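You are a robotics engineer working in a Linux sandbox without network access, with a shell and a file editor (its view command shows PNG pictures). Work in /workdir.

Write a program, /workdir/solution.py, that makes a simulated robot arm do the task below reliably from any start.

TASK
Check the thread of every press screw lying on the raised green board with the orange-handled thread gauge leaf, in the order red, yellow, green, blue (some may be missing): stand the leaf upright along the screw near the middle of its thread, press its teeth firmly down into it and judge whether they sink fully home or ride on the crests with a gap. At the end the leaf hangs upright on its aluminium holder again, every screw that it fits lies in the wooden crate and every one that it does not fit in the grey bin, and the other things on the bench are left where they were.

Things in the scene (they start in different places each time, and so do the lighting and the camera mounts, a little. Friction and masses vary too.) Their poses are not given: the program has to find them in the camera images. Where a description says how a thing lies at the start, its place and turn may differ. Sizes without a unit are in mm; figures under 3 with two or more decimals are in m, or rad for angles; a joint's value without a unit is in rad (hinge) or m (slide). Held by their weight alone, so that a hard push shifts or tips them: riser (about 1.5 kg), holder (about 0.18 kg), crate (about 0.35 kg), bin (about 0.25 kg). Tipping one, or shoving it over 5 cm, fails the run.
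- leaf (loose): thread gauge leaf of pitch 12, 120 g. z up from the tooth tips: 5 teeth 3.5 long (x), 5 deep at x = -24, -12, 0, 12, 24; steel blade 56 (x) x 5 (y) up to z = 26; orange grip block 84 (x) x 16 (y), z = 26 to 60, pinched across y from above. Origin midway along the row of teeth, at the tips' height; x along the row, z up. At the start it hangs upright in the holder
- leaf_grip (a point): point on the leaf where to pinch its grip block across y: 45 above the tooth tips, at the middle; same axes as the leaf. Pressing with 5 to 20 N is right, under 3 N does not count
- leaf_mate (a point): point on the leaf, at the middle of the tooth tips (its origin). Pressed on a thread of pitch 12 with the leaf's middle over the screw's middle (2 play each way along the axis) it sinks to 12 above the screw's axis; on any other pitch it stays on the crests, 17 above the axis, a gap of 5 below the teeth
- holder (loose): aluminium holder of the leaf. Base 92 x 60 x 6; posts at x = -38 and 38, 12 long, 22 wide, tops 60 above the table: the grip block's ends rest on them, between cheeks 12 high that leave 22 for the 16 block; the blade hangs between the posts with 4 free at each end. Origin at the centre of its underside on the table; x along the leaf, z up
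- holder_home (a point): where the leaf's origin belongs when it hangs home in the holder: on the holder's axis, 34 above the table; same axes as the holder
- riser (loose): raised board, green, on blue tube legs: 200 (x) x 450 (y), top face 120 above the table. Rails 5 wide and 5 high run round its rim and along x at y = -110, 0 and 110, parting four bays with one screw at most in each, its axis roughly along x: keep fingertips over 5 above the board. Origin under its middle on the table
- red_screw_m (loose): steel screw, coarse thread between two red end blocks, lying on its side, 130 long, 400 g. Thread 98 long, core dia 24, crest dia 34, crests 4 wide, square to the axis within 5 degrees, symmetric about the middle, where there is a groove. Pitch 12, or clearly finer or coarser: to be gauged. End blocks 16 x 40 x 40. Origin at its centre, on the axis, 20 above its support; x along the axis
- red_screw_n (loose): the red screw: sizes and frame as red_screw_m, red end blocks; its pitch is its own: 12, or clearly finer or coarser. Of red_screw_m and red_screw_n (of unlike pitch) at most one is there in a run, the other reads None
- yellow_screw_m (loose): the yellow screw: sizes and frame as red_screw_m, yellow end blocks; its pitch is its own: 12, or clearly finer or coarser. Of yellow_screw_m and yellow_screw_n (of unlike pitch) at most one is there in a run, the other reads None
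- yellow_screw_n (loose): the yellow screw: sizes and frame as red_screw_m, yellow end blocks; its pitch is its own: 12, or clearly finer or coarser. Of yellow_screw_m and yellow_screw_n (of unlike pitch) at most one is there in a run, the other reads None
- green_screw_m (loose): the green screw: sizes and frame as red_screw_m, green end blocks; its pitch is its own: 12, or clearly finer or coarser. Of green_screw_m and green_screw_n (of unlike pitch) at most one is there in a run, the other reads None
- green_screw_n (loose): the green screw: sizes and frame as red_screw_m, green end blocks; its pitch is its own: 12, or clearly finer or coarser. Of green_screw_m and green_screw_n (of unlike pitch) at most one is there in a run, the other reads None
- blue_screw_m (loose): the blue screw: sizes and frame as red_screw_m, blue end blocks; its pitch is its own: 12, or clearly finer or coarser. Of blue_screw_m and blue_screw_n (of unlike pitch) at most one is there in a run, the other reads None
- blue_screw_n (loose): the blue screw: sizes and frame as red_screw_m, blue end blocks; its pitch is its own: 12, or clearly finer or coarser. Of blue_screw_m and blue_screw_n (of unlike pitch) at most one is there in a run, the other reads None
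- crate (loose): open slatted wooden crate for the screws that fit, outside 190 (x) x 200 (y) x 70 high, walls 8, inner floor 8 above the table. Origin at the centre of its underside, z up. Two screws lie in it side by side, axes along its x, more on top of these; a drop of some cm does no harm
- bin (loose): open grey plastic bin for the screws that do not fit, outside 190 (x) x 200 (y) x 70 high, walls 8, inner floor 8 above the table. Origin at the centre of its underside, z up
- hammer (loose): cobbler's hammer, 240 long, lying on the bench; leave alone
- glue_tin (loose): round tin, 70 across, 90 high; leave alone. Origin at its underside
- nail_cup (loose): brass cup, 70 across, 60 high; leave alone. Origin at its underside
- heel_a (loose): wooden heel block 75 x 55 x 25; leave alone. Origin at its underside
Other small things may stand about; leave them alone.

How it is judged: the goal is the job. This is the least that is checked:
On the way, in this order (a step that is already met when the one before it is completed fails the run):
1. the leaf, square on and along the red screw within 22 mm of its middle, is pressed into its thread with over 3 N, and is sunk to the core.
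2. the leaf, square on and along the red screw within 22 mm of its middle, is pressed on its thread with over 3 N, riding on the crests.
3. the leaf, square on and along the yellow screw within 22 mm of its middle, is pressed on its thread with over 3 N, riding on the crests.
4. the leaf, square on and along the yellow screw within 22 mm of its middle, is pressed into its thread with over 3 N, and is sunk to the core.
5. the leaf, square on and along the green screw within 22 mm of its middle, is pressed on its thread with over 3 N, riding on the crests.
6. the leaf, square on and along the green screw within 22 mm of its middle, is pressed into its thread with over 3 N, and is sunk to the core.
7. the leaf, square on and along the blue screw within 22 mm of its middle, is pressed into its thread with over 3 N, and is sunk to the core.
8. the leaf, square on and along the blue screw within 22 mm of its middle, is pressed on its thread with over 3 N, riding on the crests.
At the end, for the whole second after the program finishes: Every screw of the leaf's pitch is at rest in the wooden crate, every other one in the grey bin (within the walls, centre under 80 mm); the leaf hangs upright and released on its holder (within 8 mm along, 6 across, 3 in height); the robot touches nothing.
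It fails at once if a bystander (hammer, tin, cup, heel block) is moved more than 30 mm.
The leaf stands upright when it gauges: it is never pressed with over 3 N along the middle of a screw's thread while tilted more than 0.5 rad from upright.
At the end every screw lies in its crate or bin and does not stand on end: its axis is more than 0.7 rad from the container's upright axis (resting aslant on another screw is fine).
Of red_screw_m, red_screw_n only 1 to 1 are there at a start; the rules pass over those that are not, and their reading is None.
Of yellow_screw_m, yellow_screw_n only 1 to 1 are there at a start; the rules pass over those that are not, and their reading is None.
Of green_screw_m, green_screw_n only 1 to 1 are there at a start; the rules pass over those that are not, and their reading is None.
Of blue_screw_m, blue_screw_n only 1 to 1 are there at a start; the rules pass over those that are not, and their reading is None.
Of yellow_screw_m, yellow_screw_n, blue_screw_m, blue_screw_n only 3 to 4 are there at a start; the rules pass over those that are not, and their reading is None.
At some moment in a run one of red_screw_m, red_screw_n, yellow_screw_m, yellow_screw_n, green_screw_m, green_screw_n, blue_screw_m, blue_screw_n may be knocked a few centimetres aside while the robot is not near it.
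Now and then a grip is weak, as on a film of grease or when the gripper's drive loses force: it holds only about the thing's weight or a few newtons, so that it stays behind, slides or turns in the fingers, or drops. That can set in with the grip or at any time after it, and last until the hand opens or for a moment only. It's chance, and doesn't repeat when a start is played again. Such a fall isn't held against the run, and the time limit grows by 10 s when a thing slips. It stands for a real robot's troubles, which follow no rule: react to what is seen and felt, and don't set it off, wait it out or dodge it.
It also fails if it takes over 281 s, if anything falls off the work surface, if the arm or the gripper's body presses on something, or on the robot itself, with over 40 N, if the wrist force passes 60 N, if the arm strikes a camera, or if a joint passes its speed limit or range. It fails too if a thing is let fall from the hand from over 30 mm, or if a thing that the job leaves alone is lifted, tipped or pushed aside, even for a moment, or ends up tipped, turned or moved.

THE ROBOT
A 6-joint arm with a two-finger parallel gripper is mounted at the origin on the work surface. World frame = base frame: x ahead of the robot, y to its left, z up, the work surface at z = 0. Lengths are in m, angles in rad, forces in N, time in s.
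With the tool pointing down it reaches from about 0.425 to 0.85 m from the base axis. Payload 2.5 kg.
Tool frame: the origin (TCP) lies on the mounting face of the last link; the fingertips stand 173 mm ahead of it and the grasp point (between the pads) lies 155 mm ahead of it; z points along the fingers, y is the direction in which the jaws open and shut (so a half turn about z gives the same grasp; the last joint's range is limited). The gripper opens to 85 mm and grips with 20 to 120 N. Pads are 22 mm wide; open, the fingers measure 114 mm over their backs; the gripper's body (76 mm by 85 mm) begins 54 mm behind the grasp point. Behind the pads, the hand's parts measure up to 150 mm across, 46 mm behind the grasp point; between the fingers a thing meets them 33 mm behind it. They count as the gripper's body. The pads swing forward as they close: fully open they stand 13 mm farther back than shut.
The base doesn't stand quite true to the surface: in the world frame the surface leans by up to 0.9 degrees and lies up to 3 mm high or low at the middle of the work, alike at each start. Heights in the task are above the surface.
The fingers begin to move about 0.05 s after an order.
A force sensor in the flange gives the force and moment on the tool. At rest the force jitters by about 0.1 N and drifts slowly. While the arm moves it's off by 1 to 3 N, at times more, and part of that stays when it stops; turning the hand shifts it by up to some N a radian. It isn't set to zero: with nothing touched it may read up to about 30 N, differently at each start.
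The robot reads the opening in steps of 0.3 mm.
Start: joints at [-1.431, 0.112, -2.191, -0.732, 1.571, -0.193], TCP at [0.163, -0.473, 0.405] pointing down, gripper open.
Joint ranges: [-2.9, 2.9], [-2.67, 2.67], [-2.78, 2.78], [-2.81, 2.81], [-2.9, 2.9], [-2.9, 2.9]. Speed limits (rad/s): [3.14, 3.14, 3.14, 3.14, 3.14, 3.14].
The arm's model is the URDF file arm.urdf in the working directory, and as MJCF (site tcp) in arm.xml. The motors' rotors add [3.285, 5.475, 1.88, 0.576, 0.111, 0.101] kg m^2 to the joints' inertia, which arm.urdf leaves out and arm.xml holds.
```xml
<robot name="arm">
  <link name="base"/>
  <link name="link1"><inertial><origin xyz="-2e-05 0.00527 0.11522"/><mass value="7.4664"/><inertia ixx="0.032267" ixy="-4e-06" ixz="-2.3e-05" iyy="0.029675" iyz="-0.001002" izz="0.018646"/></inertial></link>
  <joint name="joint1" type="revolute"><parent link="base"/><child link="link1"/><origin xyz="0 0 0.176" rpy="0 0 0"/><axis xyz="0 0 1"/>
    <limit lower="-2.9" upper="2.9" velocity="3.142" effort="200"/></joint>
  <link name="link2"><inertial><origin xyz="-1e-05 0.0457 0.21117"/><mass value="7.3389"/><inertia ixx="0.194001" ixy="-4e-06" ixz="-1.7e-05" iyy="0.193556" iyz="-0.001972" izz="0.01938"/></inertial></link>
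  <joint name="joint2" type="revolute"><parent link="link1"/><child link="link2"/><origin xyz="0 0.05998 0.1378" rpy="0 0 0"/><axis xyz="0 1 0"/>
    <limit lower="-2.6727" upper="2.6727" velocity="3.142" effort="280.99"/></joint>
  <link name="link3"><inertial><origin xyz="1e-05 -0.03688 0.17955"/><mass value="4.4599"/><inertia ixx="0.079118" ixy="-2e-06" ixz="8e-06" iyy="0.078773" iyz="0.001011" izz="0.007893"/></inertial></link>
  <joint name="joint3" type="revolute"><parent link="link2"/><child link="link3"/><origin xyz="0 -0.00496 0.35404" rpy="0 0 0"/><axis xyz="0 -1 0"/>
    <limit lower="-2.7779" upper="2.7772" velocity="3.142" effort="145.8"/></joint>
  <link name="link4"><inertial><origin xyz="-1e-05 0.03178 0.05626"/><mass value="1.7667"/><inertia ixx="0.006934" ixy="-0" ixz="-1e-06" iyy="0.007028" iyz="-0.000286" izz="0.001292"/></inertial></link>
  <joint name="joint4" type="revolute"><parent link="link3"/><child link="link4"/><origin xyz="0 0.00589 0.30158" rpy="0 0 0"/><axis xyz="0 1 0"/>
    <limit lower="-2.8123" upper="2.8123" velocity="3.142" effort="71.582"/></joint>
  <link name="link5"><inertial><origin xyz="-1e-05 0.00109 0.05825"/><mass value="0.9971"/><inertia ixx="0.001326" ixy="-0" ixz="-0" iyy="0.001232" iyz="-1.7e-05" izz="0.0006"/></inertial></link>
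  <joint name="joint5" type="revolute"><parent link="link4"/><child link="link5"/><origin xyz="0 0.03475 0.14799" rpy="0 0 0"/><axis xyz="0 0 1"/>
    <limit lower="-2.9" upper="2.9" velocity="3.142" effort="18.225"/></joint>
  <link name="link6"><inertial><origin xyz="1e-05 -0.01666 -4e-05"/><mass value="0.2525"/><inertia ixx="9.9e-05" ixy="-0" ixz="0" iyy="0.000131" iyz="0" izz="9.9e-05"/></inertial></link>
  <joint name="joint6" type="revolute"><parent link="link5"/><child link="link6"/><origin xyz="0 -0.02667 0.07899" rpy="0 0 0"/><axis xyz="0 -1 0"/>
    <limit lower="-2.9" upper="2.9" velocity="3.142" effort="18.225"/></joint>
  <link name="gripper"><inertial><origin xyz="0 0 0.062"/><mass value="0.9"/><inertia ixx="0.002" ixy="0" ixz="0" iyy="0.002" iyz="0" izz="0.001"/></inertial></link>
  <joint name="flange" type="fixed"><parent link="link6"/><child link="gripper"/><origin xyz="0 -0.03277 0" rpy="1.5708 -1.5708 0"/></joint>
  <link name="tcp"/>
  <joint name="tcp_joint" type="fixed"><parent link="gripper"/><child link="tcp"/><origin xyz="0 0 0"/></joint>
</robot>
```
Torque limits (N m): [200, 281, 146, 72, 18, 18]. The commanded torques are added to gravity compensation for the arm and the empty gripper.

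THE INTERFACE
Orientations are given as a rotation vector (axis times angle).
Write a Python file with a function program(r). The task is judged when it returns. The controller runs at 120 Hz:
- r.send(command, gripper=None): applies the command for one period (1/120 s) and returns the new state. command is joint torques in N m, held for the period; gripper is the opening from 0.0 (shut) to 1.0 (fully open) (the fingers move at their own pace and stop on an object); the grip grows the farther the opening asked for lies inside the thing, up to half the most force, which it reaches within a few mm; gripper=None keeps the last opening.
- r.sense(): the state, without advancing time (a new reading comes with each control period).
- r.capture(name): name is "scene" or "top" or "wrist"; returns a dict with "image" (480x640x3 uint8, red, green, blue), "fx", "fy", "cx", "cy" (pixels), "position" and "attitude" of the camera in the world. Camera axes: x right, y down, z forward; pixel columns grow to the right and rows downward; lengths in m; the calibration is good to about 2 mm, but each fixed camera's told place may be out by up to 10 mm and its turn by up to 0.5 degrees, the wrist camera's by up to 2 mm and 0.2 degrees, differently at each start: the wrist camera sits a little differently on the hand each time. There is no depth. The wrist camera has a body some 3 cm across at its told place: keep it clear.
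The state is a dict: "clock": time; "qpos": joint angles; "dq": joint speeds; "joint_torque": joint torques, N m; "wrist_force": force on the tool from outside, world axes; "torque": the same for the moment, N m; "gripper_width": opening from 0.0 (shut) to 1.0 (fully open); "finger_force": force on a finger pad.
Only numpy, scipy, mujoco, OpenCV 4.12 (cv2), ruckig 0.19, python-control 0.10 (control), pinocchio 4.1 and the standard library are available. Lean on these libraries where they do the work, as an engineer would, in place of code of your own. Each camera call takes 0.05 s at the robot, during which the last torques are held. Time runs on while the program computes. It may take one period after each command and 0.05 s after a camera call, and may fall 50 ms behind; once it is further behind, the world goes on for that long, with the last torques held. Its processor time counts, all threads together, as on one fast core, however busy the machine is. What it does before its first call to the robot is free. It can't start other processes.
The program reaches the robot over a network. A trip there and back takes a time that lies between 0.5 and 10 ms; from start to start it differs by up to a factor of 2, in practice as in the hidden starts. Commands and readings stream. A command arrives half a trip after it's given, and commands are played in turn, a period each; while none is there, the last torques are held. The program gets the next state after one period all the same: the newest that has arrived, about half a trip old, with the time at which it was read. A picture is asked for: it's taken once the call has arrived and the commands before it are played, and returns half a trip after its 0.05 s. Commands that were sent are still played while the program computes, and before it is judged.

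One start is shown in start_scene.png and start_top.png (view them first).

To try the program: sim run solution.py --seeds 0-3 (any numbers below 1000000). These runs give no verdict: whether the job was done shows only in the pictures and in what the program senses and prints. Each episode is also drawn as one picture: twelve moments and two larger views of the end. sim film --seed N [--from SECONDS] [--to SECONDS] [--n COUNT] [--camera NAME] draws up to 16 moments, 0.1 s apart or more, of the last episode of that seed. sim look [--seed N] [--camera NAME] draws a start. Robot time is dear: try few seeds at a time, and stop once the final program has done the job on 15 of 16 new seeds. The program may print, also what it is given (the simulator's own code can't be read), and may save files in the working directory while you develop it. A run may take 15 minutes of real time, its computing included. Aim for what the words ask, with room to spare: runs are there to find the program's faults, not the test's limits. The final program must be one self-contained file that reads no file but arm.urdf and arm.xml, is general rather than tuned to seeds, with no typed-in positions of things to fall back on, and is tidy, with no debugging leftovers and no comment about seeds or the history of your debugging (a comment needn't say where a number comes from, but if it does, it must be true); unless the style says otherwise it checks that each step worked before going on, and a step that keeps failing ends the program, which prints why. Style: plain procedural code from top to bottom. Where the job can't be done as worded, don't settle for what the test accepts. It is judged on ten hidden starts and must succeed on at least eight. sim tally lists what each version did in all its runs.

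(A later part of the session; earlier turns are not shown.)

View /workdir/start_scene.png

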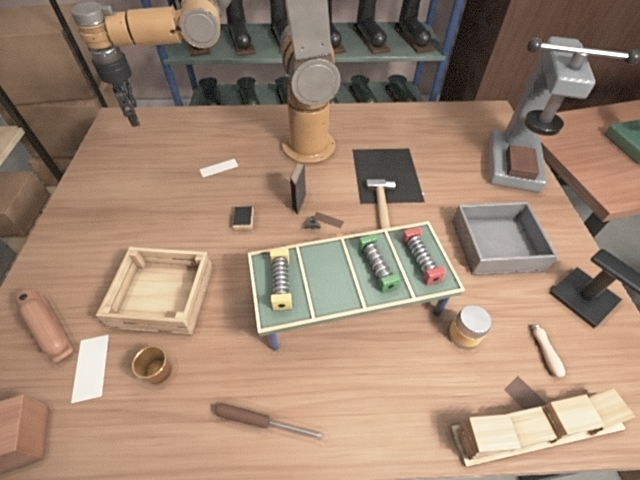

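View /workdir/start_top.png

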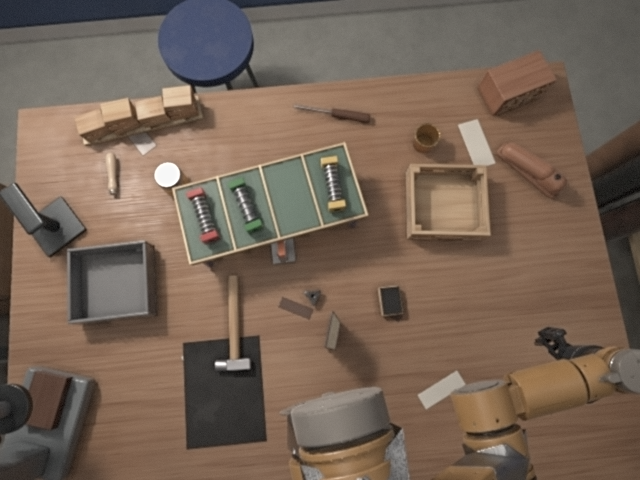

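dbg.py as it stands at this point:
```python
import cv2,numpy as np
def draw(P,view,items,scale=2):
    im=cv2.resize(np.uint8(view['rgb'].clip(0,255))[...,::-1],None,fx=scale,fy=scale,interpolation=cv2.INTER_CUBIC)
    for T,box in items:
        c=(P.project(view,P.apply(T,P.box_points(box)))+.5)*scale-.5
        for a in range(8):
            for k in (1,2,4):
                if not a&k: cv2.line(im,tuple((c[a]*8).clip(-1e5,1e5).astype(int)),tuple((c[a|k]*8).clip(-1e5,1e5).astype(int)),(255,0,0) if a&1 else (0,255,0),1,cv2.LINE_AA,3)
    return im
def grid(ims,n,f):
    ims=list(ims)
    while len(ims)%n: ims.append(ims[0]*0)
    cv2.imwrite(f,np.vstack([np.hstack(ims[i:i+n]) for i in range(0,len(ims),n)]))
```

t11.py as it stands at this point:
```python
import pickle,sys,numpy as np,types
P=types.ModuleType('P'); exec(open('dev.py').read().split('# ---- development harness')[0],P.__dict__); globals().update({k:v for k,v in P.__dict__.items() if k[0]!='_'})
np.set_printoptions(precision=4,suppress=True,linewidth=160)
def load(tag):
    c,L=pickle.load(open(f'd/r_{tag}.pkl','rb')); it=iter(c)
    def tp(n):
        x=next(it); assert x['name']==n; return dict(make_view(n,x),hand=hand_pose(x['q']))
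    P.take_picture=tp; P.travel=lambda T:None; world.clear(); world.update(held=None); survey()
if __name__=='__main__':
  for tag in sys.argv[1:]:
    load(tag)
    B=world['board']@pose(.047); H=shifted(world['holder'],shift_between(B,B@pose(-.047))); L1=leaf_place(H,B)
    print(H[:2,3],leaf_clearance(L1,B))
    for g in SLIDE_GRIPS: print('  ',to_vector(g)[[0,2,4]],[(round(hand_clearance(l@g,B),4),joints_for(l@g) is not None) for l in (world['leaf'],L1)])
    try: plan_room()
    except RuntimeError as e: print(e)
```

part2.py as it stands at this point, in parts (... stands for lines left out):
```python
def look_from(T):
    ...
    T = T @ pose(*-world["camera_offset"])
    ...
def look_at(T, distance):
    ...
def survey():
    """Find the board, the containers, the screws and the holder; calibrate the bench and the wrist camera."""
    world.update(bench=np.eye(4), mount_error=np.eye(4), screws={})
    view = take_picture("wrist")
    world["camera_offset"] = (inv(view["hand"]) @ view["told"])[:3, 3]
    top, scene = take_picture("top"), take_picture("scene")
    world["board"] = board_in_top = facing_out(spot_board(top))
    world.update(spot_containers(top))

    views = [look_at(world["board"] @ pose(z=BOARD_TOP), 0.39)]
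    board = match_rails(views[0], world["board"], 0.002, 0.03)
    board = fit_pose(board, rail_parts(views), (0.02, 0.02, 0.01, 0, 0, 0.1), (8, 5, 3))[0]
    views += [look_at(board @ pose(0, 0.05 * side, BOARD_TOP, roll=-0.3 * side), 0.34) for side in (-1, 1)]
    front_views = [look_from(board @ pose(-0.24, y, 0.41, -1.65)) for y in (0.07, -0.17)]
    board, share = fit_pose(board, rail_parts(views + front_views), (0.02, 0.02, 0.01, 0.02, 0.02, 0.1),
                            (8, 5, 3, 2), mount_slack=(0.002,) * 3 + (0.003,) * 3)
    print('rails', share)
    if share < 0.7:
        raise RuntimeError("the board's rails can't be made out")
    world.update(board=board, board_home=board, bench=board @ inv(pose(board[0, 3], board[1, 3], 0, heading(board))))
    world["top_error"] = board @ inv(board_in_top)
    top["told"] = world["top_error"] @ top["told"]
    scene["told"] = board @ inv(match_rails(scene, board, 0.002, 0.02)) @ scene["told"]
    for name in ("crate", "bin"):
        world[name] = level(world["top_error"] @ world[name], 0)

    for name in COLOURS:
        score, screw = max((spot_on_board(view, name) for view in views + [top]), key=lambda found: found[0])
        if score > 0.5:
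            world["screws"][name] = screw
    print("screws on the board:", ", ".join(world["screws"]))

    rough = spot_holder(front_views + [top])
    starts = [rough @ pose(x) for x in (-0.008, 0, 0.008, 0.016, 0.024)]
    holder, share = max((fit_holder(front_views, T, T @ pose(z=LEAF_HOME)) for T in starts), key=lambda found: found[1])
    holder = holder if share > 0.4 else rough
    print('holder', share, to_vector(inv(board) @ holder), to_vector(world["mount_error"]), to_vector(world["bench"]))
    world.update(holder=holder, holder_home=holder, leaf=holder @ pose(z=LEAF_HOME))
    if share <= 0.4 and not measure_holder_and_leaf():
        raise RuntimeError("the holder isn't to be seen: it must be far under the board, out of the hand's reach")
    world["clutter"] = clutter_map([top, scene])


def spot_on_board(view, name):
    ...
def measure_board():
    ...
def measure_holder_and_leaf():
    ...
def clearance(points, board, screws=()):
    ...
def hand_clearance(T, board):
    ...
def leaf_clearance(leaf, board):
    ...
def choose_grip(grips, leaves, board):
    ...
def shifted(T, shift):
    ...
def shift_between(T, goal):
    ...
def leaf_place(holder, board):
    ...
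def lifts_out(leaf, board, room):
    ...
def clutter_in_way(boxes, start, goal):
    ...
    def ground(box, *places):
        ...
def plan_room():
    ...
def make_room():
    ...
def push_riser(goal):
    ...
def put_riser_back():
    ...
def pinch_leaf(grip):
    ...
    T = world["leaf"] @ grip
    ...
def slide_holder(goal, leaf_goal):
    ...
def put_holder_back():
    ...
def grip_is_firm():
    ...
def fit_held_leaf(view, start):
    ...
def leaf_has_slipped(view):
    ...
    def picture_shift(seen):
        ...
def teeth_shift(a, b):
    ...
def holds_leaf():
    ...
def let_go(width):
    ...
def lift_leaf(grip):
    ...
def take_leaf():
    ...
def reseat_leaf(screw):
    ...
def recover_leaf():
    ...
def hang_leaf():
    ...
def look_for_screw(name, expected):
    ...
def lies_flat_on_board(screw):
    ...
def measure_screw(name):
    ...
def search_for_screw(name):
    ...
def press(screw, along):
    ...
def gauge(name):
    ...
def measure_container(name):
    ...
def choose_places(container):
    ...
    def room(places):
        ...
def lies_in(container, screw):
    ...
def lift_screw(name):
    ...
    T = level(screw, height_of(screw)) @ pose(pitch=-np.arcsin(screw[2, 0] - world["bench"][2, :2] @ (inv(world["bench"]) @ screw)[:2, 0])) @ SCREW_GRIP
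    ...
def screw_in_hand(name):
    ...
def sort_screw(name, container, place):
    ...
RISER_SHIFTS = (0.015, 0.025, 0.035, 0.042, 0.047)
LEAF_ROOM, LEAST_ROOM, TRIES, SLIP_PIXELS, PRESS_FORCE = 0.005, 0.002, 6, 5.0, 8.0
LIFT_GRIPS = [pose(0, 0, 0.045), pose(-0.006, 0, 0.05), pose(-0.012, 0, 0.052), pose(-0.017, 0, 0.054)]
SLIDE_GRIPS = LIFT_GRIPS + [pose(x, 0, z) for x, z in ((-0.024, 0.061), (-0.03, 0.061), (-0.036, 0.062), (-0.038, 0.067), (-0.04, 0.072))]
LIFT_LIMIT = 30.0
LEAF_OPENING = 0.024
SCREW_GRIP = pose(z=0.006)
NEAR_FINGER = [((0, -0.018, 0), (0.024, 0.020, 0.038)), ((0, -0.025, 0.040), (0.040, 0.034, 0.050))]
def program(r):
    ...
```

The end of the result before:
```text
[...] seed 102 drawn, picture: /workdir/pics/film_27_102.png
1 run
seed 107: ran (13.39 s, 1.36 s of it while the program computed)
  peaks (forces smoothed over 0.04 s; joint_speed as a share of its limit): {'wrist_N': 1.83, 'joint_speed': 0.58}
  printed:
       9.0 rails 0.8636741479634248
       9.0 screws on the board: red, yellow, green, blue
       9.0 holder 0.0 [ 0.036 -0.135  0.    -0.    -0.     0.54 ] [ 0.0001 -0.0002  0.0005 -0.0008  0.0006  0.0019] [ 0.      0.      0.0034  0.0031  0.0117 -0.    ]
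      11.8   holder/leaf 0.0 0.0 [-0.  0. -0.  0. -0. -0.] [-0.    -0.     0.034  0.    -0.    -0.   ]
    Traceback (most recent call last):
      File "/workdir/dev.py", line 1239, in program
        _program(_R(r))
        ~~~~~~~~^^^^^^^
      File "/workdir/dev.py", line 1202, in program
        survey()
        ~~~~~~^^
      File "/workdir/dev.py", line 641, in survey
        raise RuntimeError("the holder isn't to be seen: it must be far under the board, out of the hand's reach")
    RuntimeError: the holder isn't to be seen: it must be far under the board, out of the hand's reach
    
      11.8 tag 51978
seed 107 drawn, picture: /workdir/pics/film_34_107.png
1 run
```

```bash
cd /workdir && cat > t17.py <<'E'
exec(open('t11.py').read().split("if __name__")[0])
from dbg import *
tag=sys.argv[1]
c,L=pickle.load(open(f'd/r_{tag}.pkl','rb'))
grid([x['image'][...,::-1] for x in c[1:9]],3,'m1.png')
E
python3 t17.py 60675; cp m1.png m2.png; python3 t17.py 51978
```

View /workdir/m2.png

View /workdir/m1.png

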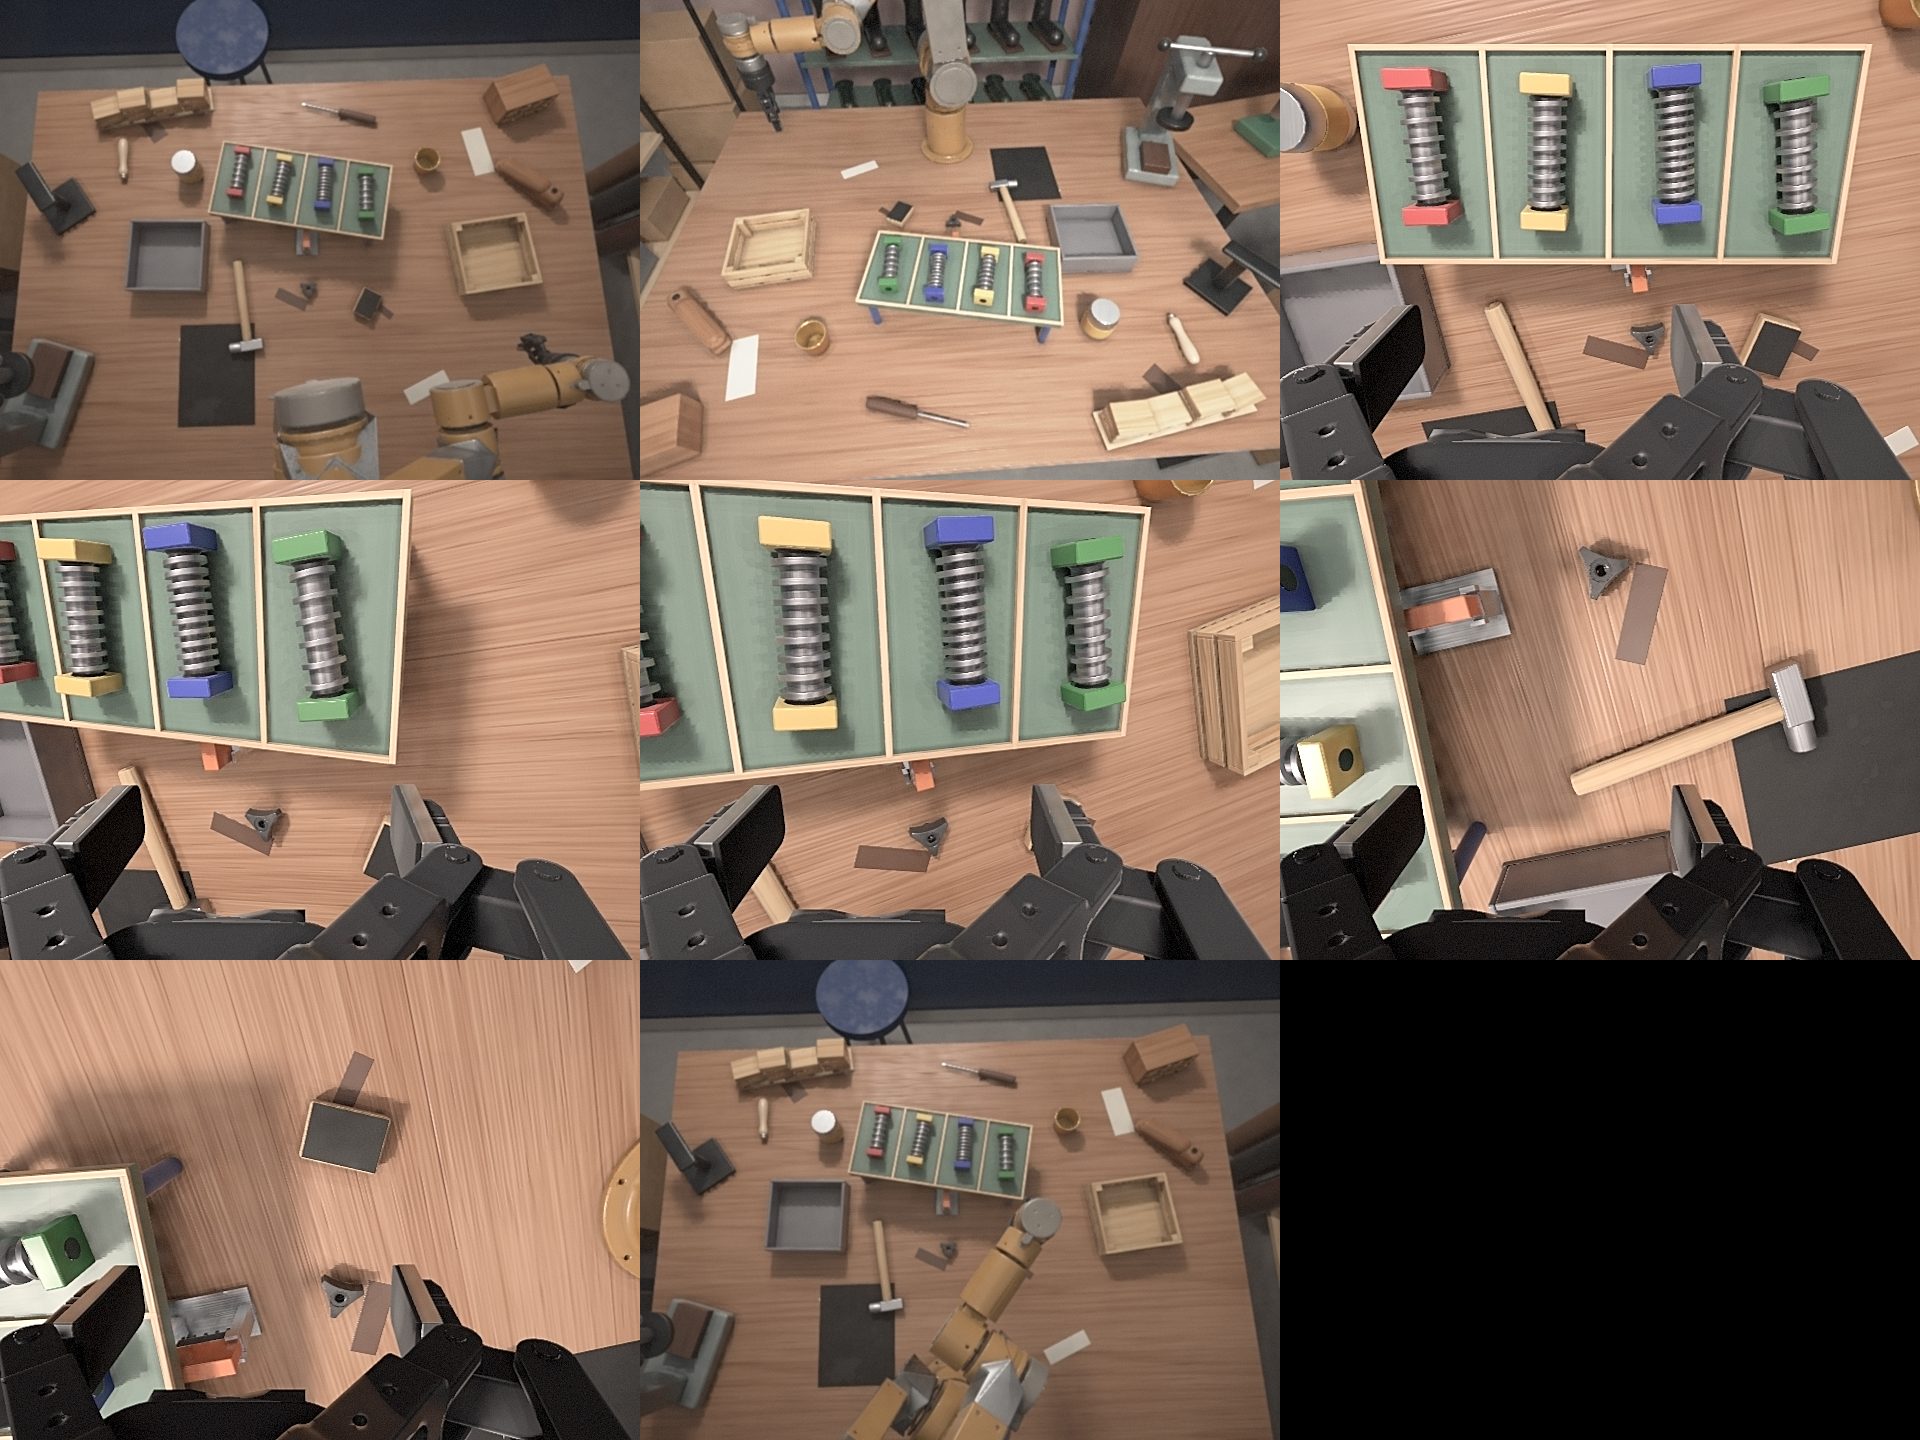

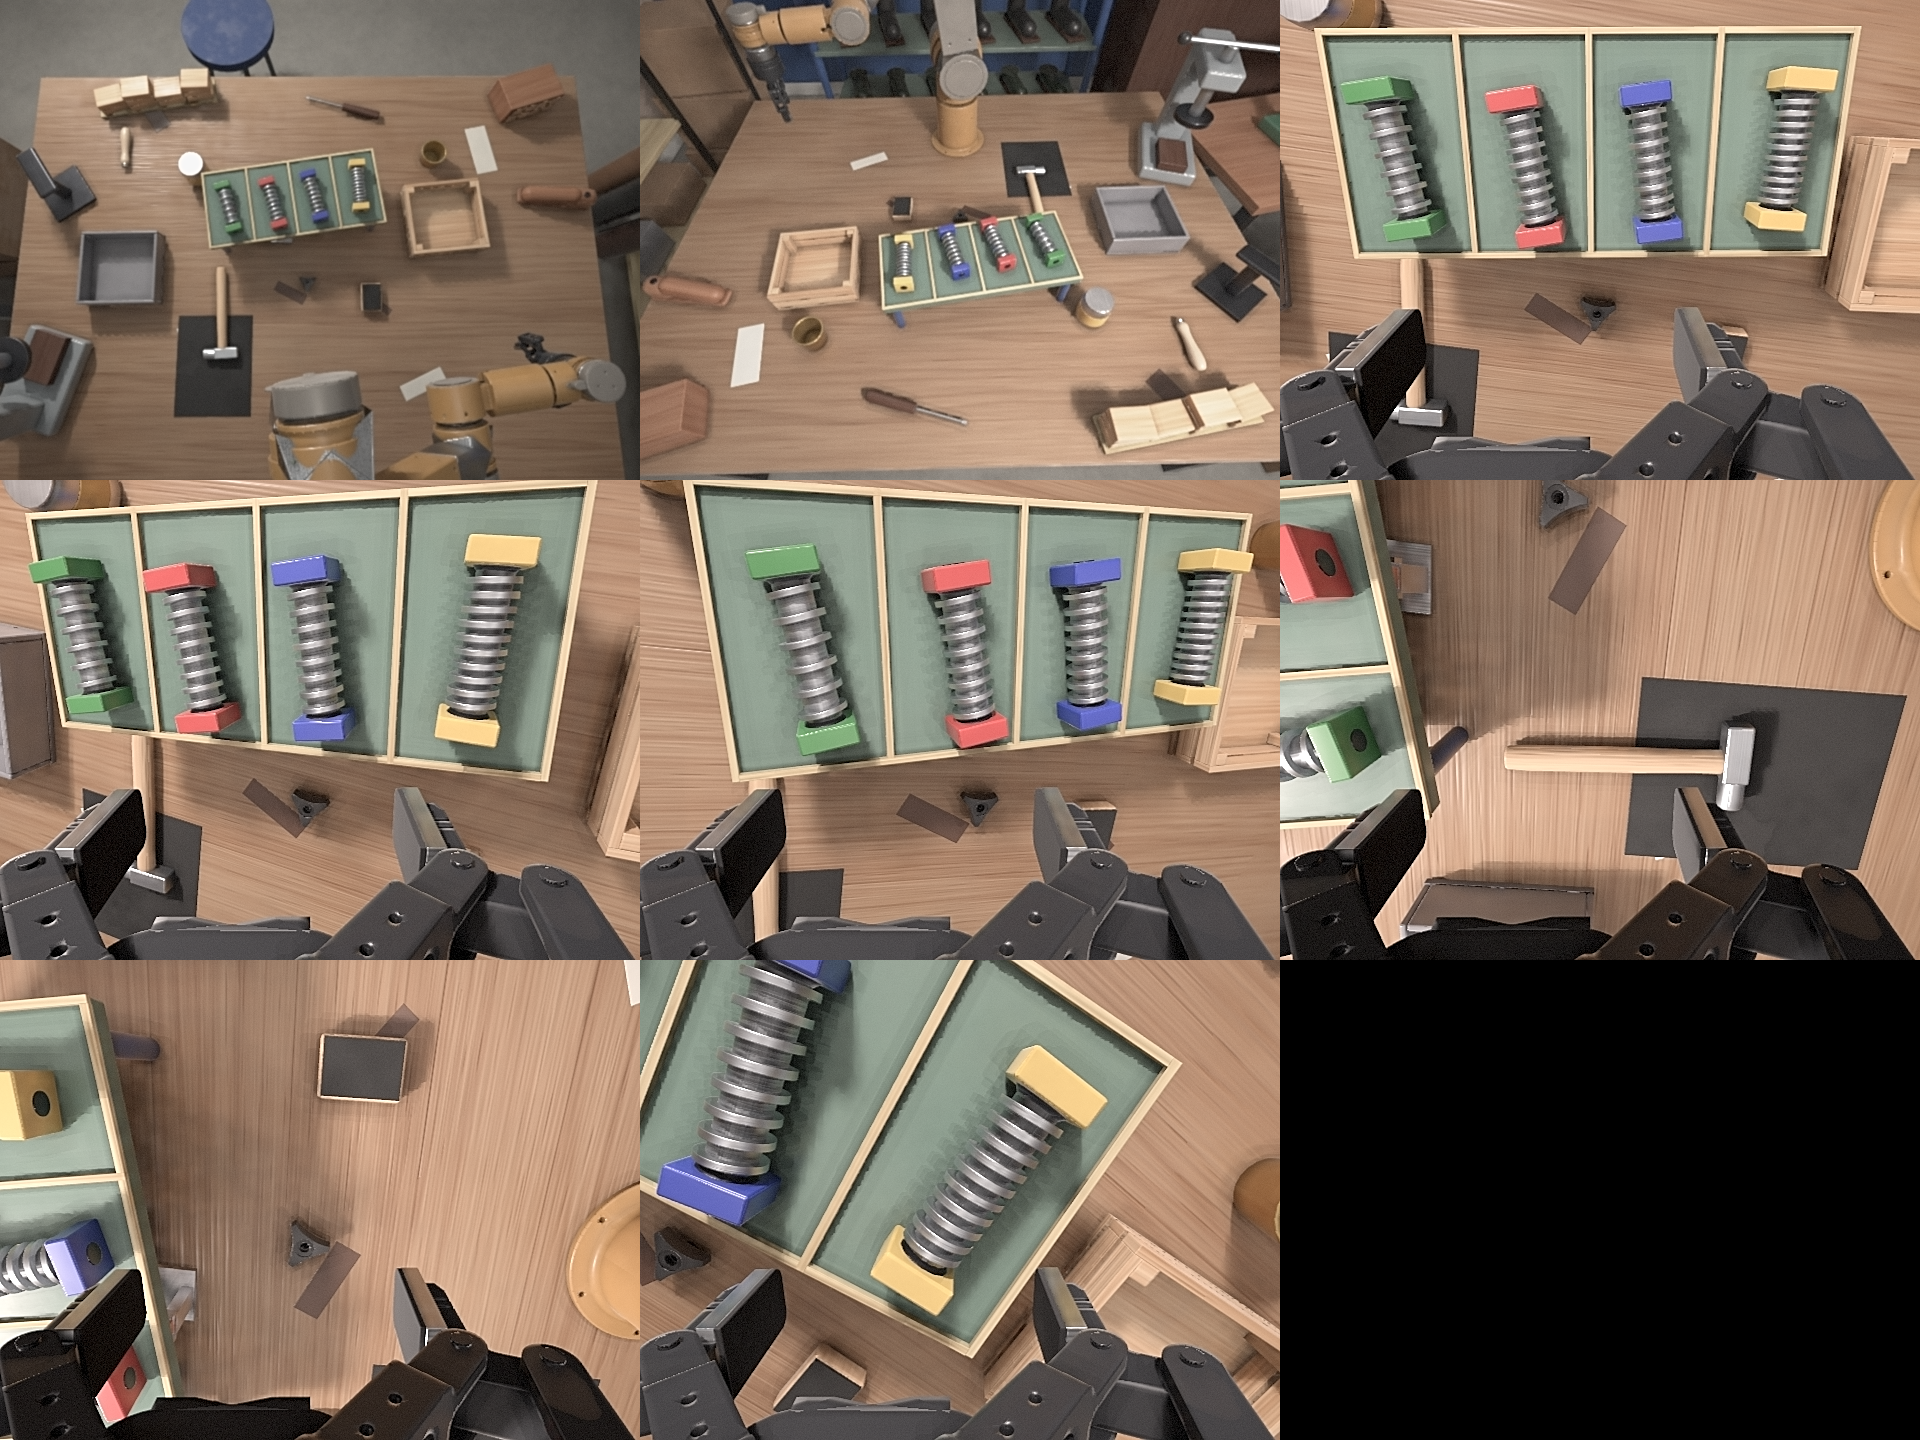

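```bash
cd /workdir && sed -i 's/    if share < 0.7:\n        raise RuntimeError("the board.s rails/X/' part2.py && python3 - <<'E'
s=open('part2.py').read()
s=s.replace('''    if share < 0.7:
        raise RuntimeError("the board's rails''','''    if share < 0.4:
        raise RuntimeError("the board's rails''')
open('part2.py','w').write(s)
E
cat part1.py part2.py harness.py > dev.py
cat > t18.py <<'E'
exec(open('t11.py').read().split("if __name__")[0])
from dbg import *
tag=sys.argv[1]
try: load(tag)
except Exception as e: print(repr(e))
c,L=pickle.load(open(f'd/r_{tag}.pkl','rb'))
V=[make_view('wrist',x) for x in c[3:8]]
for v in V: print(fit_pose(world['board'],rail_parts([v]),planar(.001,.001),(2,))[1])
top=make_view('top',c[1]); top['told']=world['top_error']@top['told']
ims=[]
centre, half, cell = level(world["board"] @ pose(-0.15), 0), (0.2, 0.36), 0.0015
for view in V[3:]+[top]:
    view = without(without(view, world["board"], BOARD), world["bin"], CONTAINER)
    m,l=metal_mask(view),leaf_mask(view)
    ims.append(np.uint8(255*np.dstack([plan_view(view,m,centre@pose(z=.006),half,cell),.3*plan_view(view,1,centre@pose(z=.006),half,cell),plan_view(view,l,centre@pose(z=.088),half,cell)])))
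grid(ims,3,sys.argv[2])
E
python3 t18.py 60675 m2.png; python3 t18.py 51978 m1.png; python3 -c "
import cv2,numpy as np
cv2.imwrite('m1.png',np.vstack([cv2.imread('m2.png'),cv2.imread('m1.png')]))"
```

View /workdir/m1.png

```text
rails 0.5977112676056338
screws on the board: red, yellow, green, blue
holder 0.8732394366197183 [-0.1016  0.0816 -0.      0.     -0.      0.1449] [ 0.0006  0.0003  0.0003 -0.0001 -0.0009  0.0004] [ 0.     -0.      0.0029 -0.011   0.0121  0.0001]
0.6887417218543046
0.5726256983240223
0.5683060109289617
0.8727272727272727
0.07272727272727272
rails 0.8636741479634248
screws on the board: red, yellow, green, blue
holder 0.0 [ 0.036 -0.135  0.    -0.    -0.     0.54 ] [ 0.0001 -0.0002  0.0005 -0.0008  0.0006  0.0019] [ 0.      0.      0.0034  0.0031  0.0117 -0.    ]
  holder/leaf 0.0 0.0 [-0.  0. -0.  0. -0. -0.] [-0.    -0.     0.034  0.    -0.    -0.   ]
RuntimeError("the holder isn't to be seen: it must be far under the board, out of the hand's reach")
0.8652291105121294
0.8489010989010989
0.85
0.9811320754716981
0.9454545454545454
```

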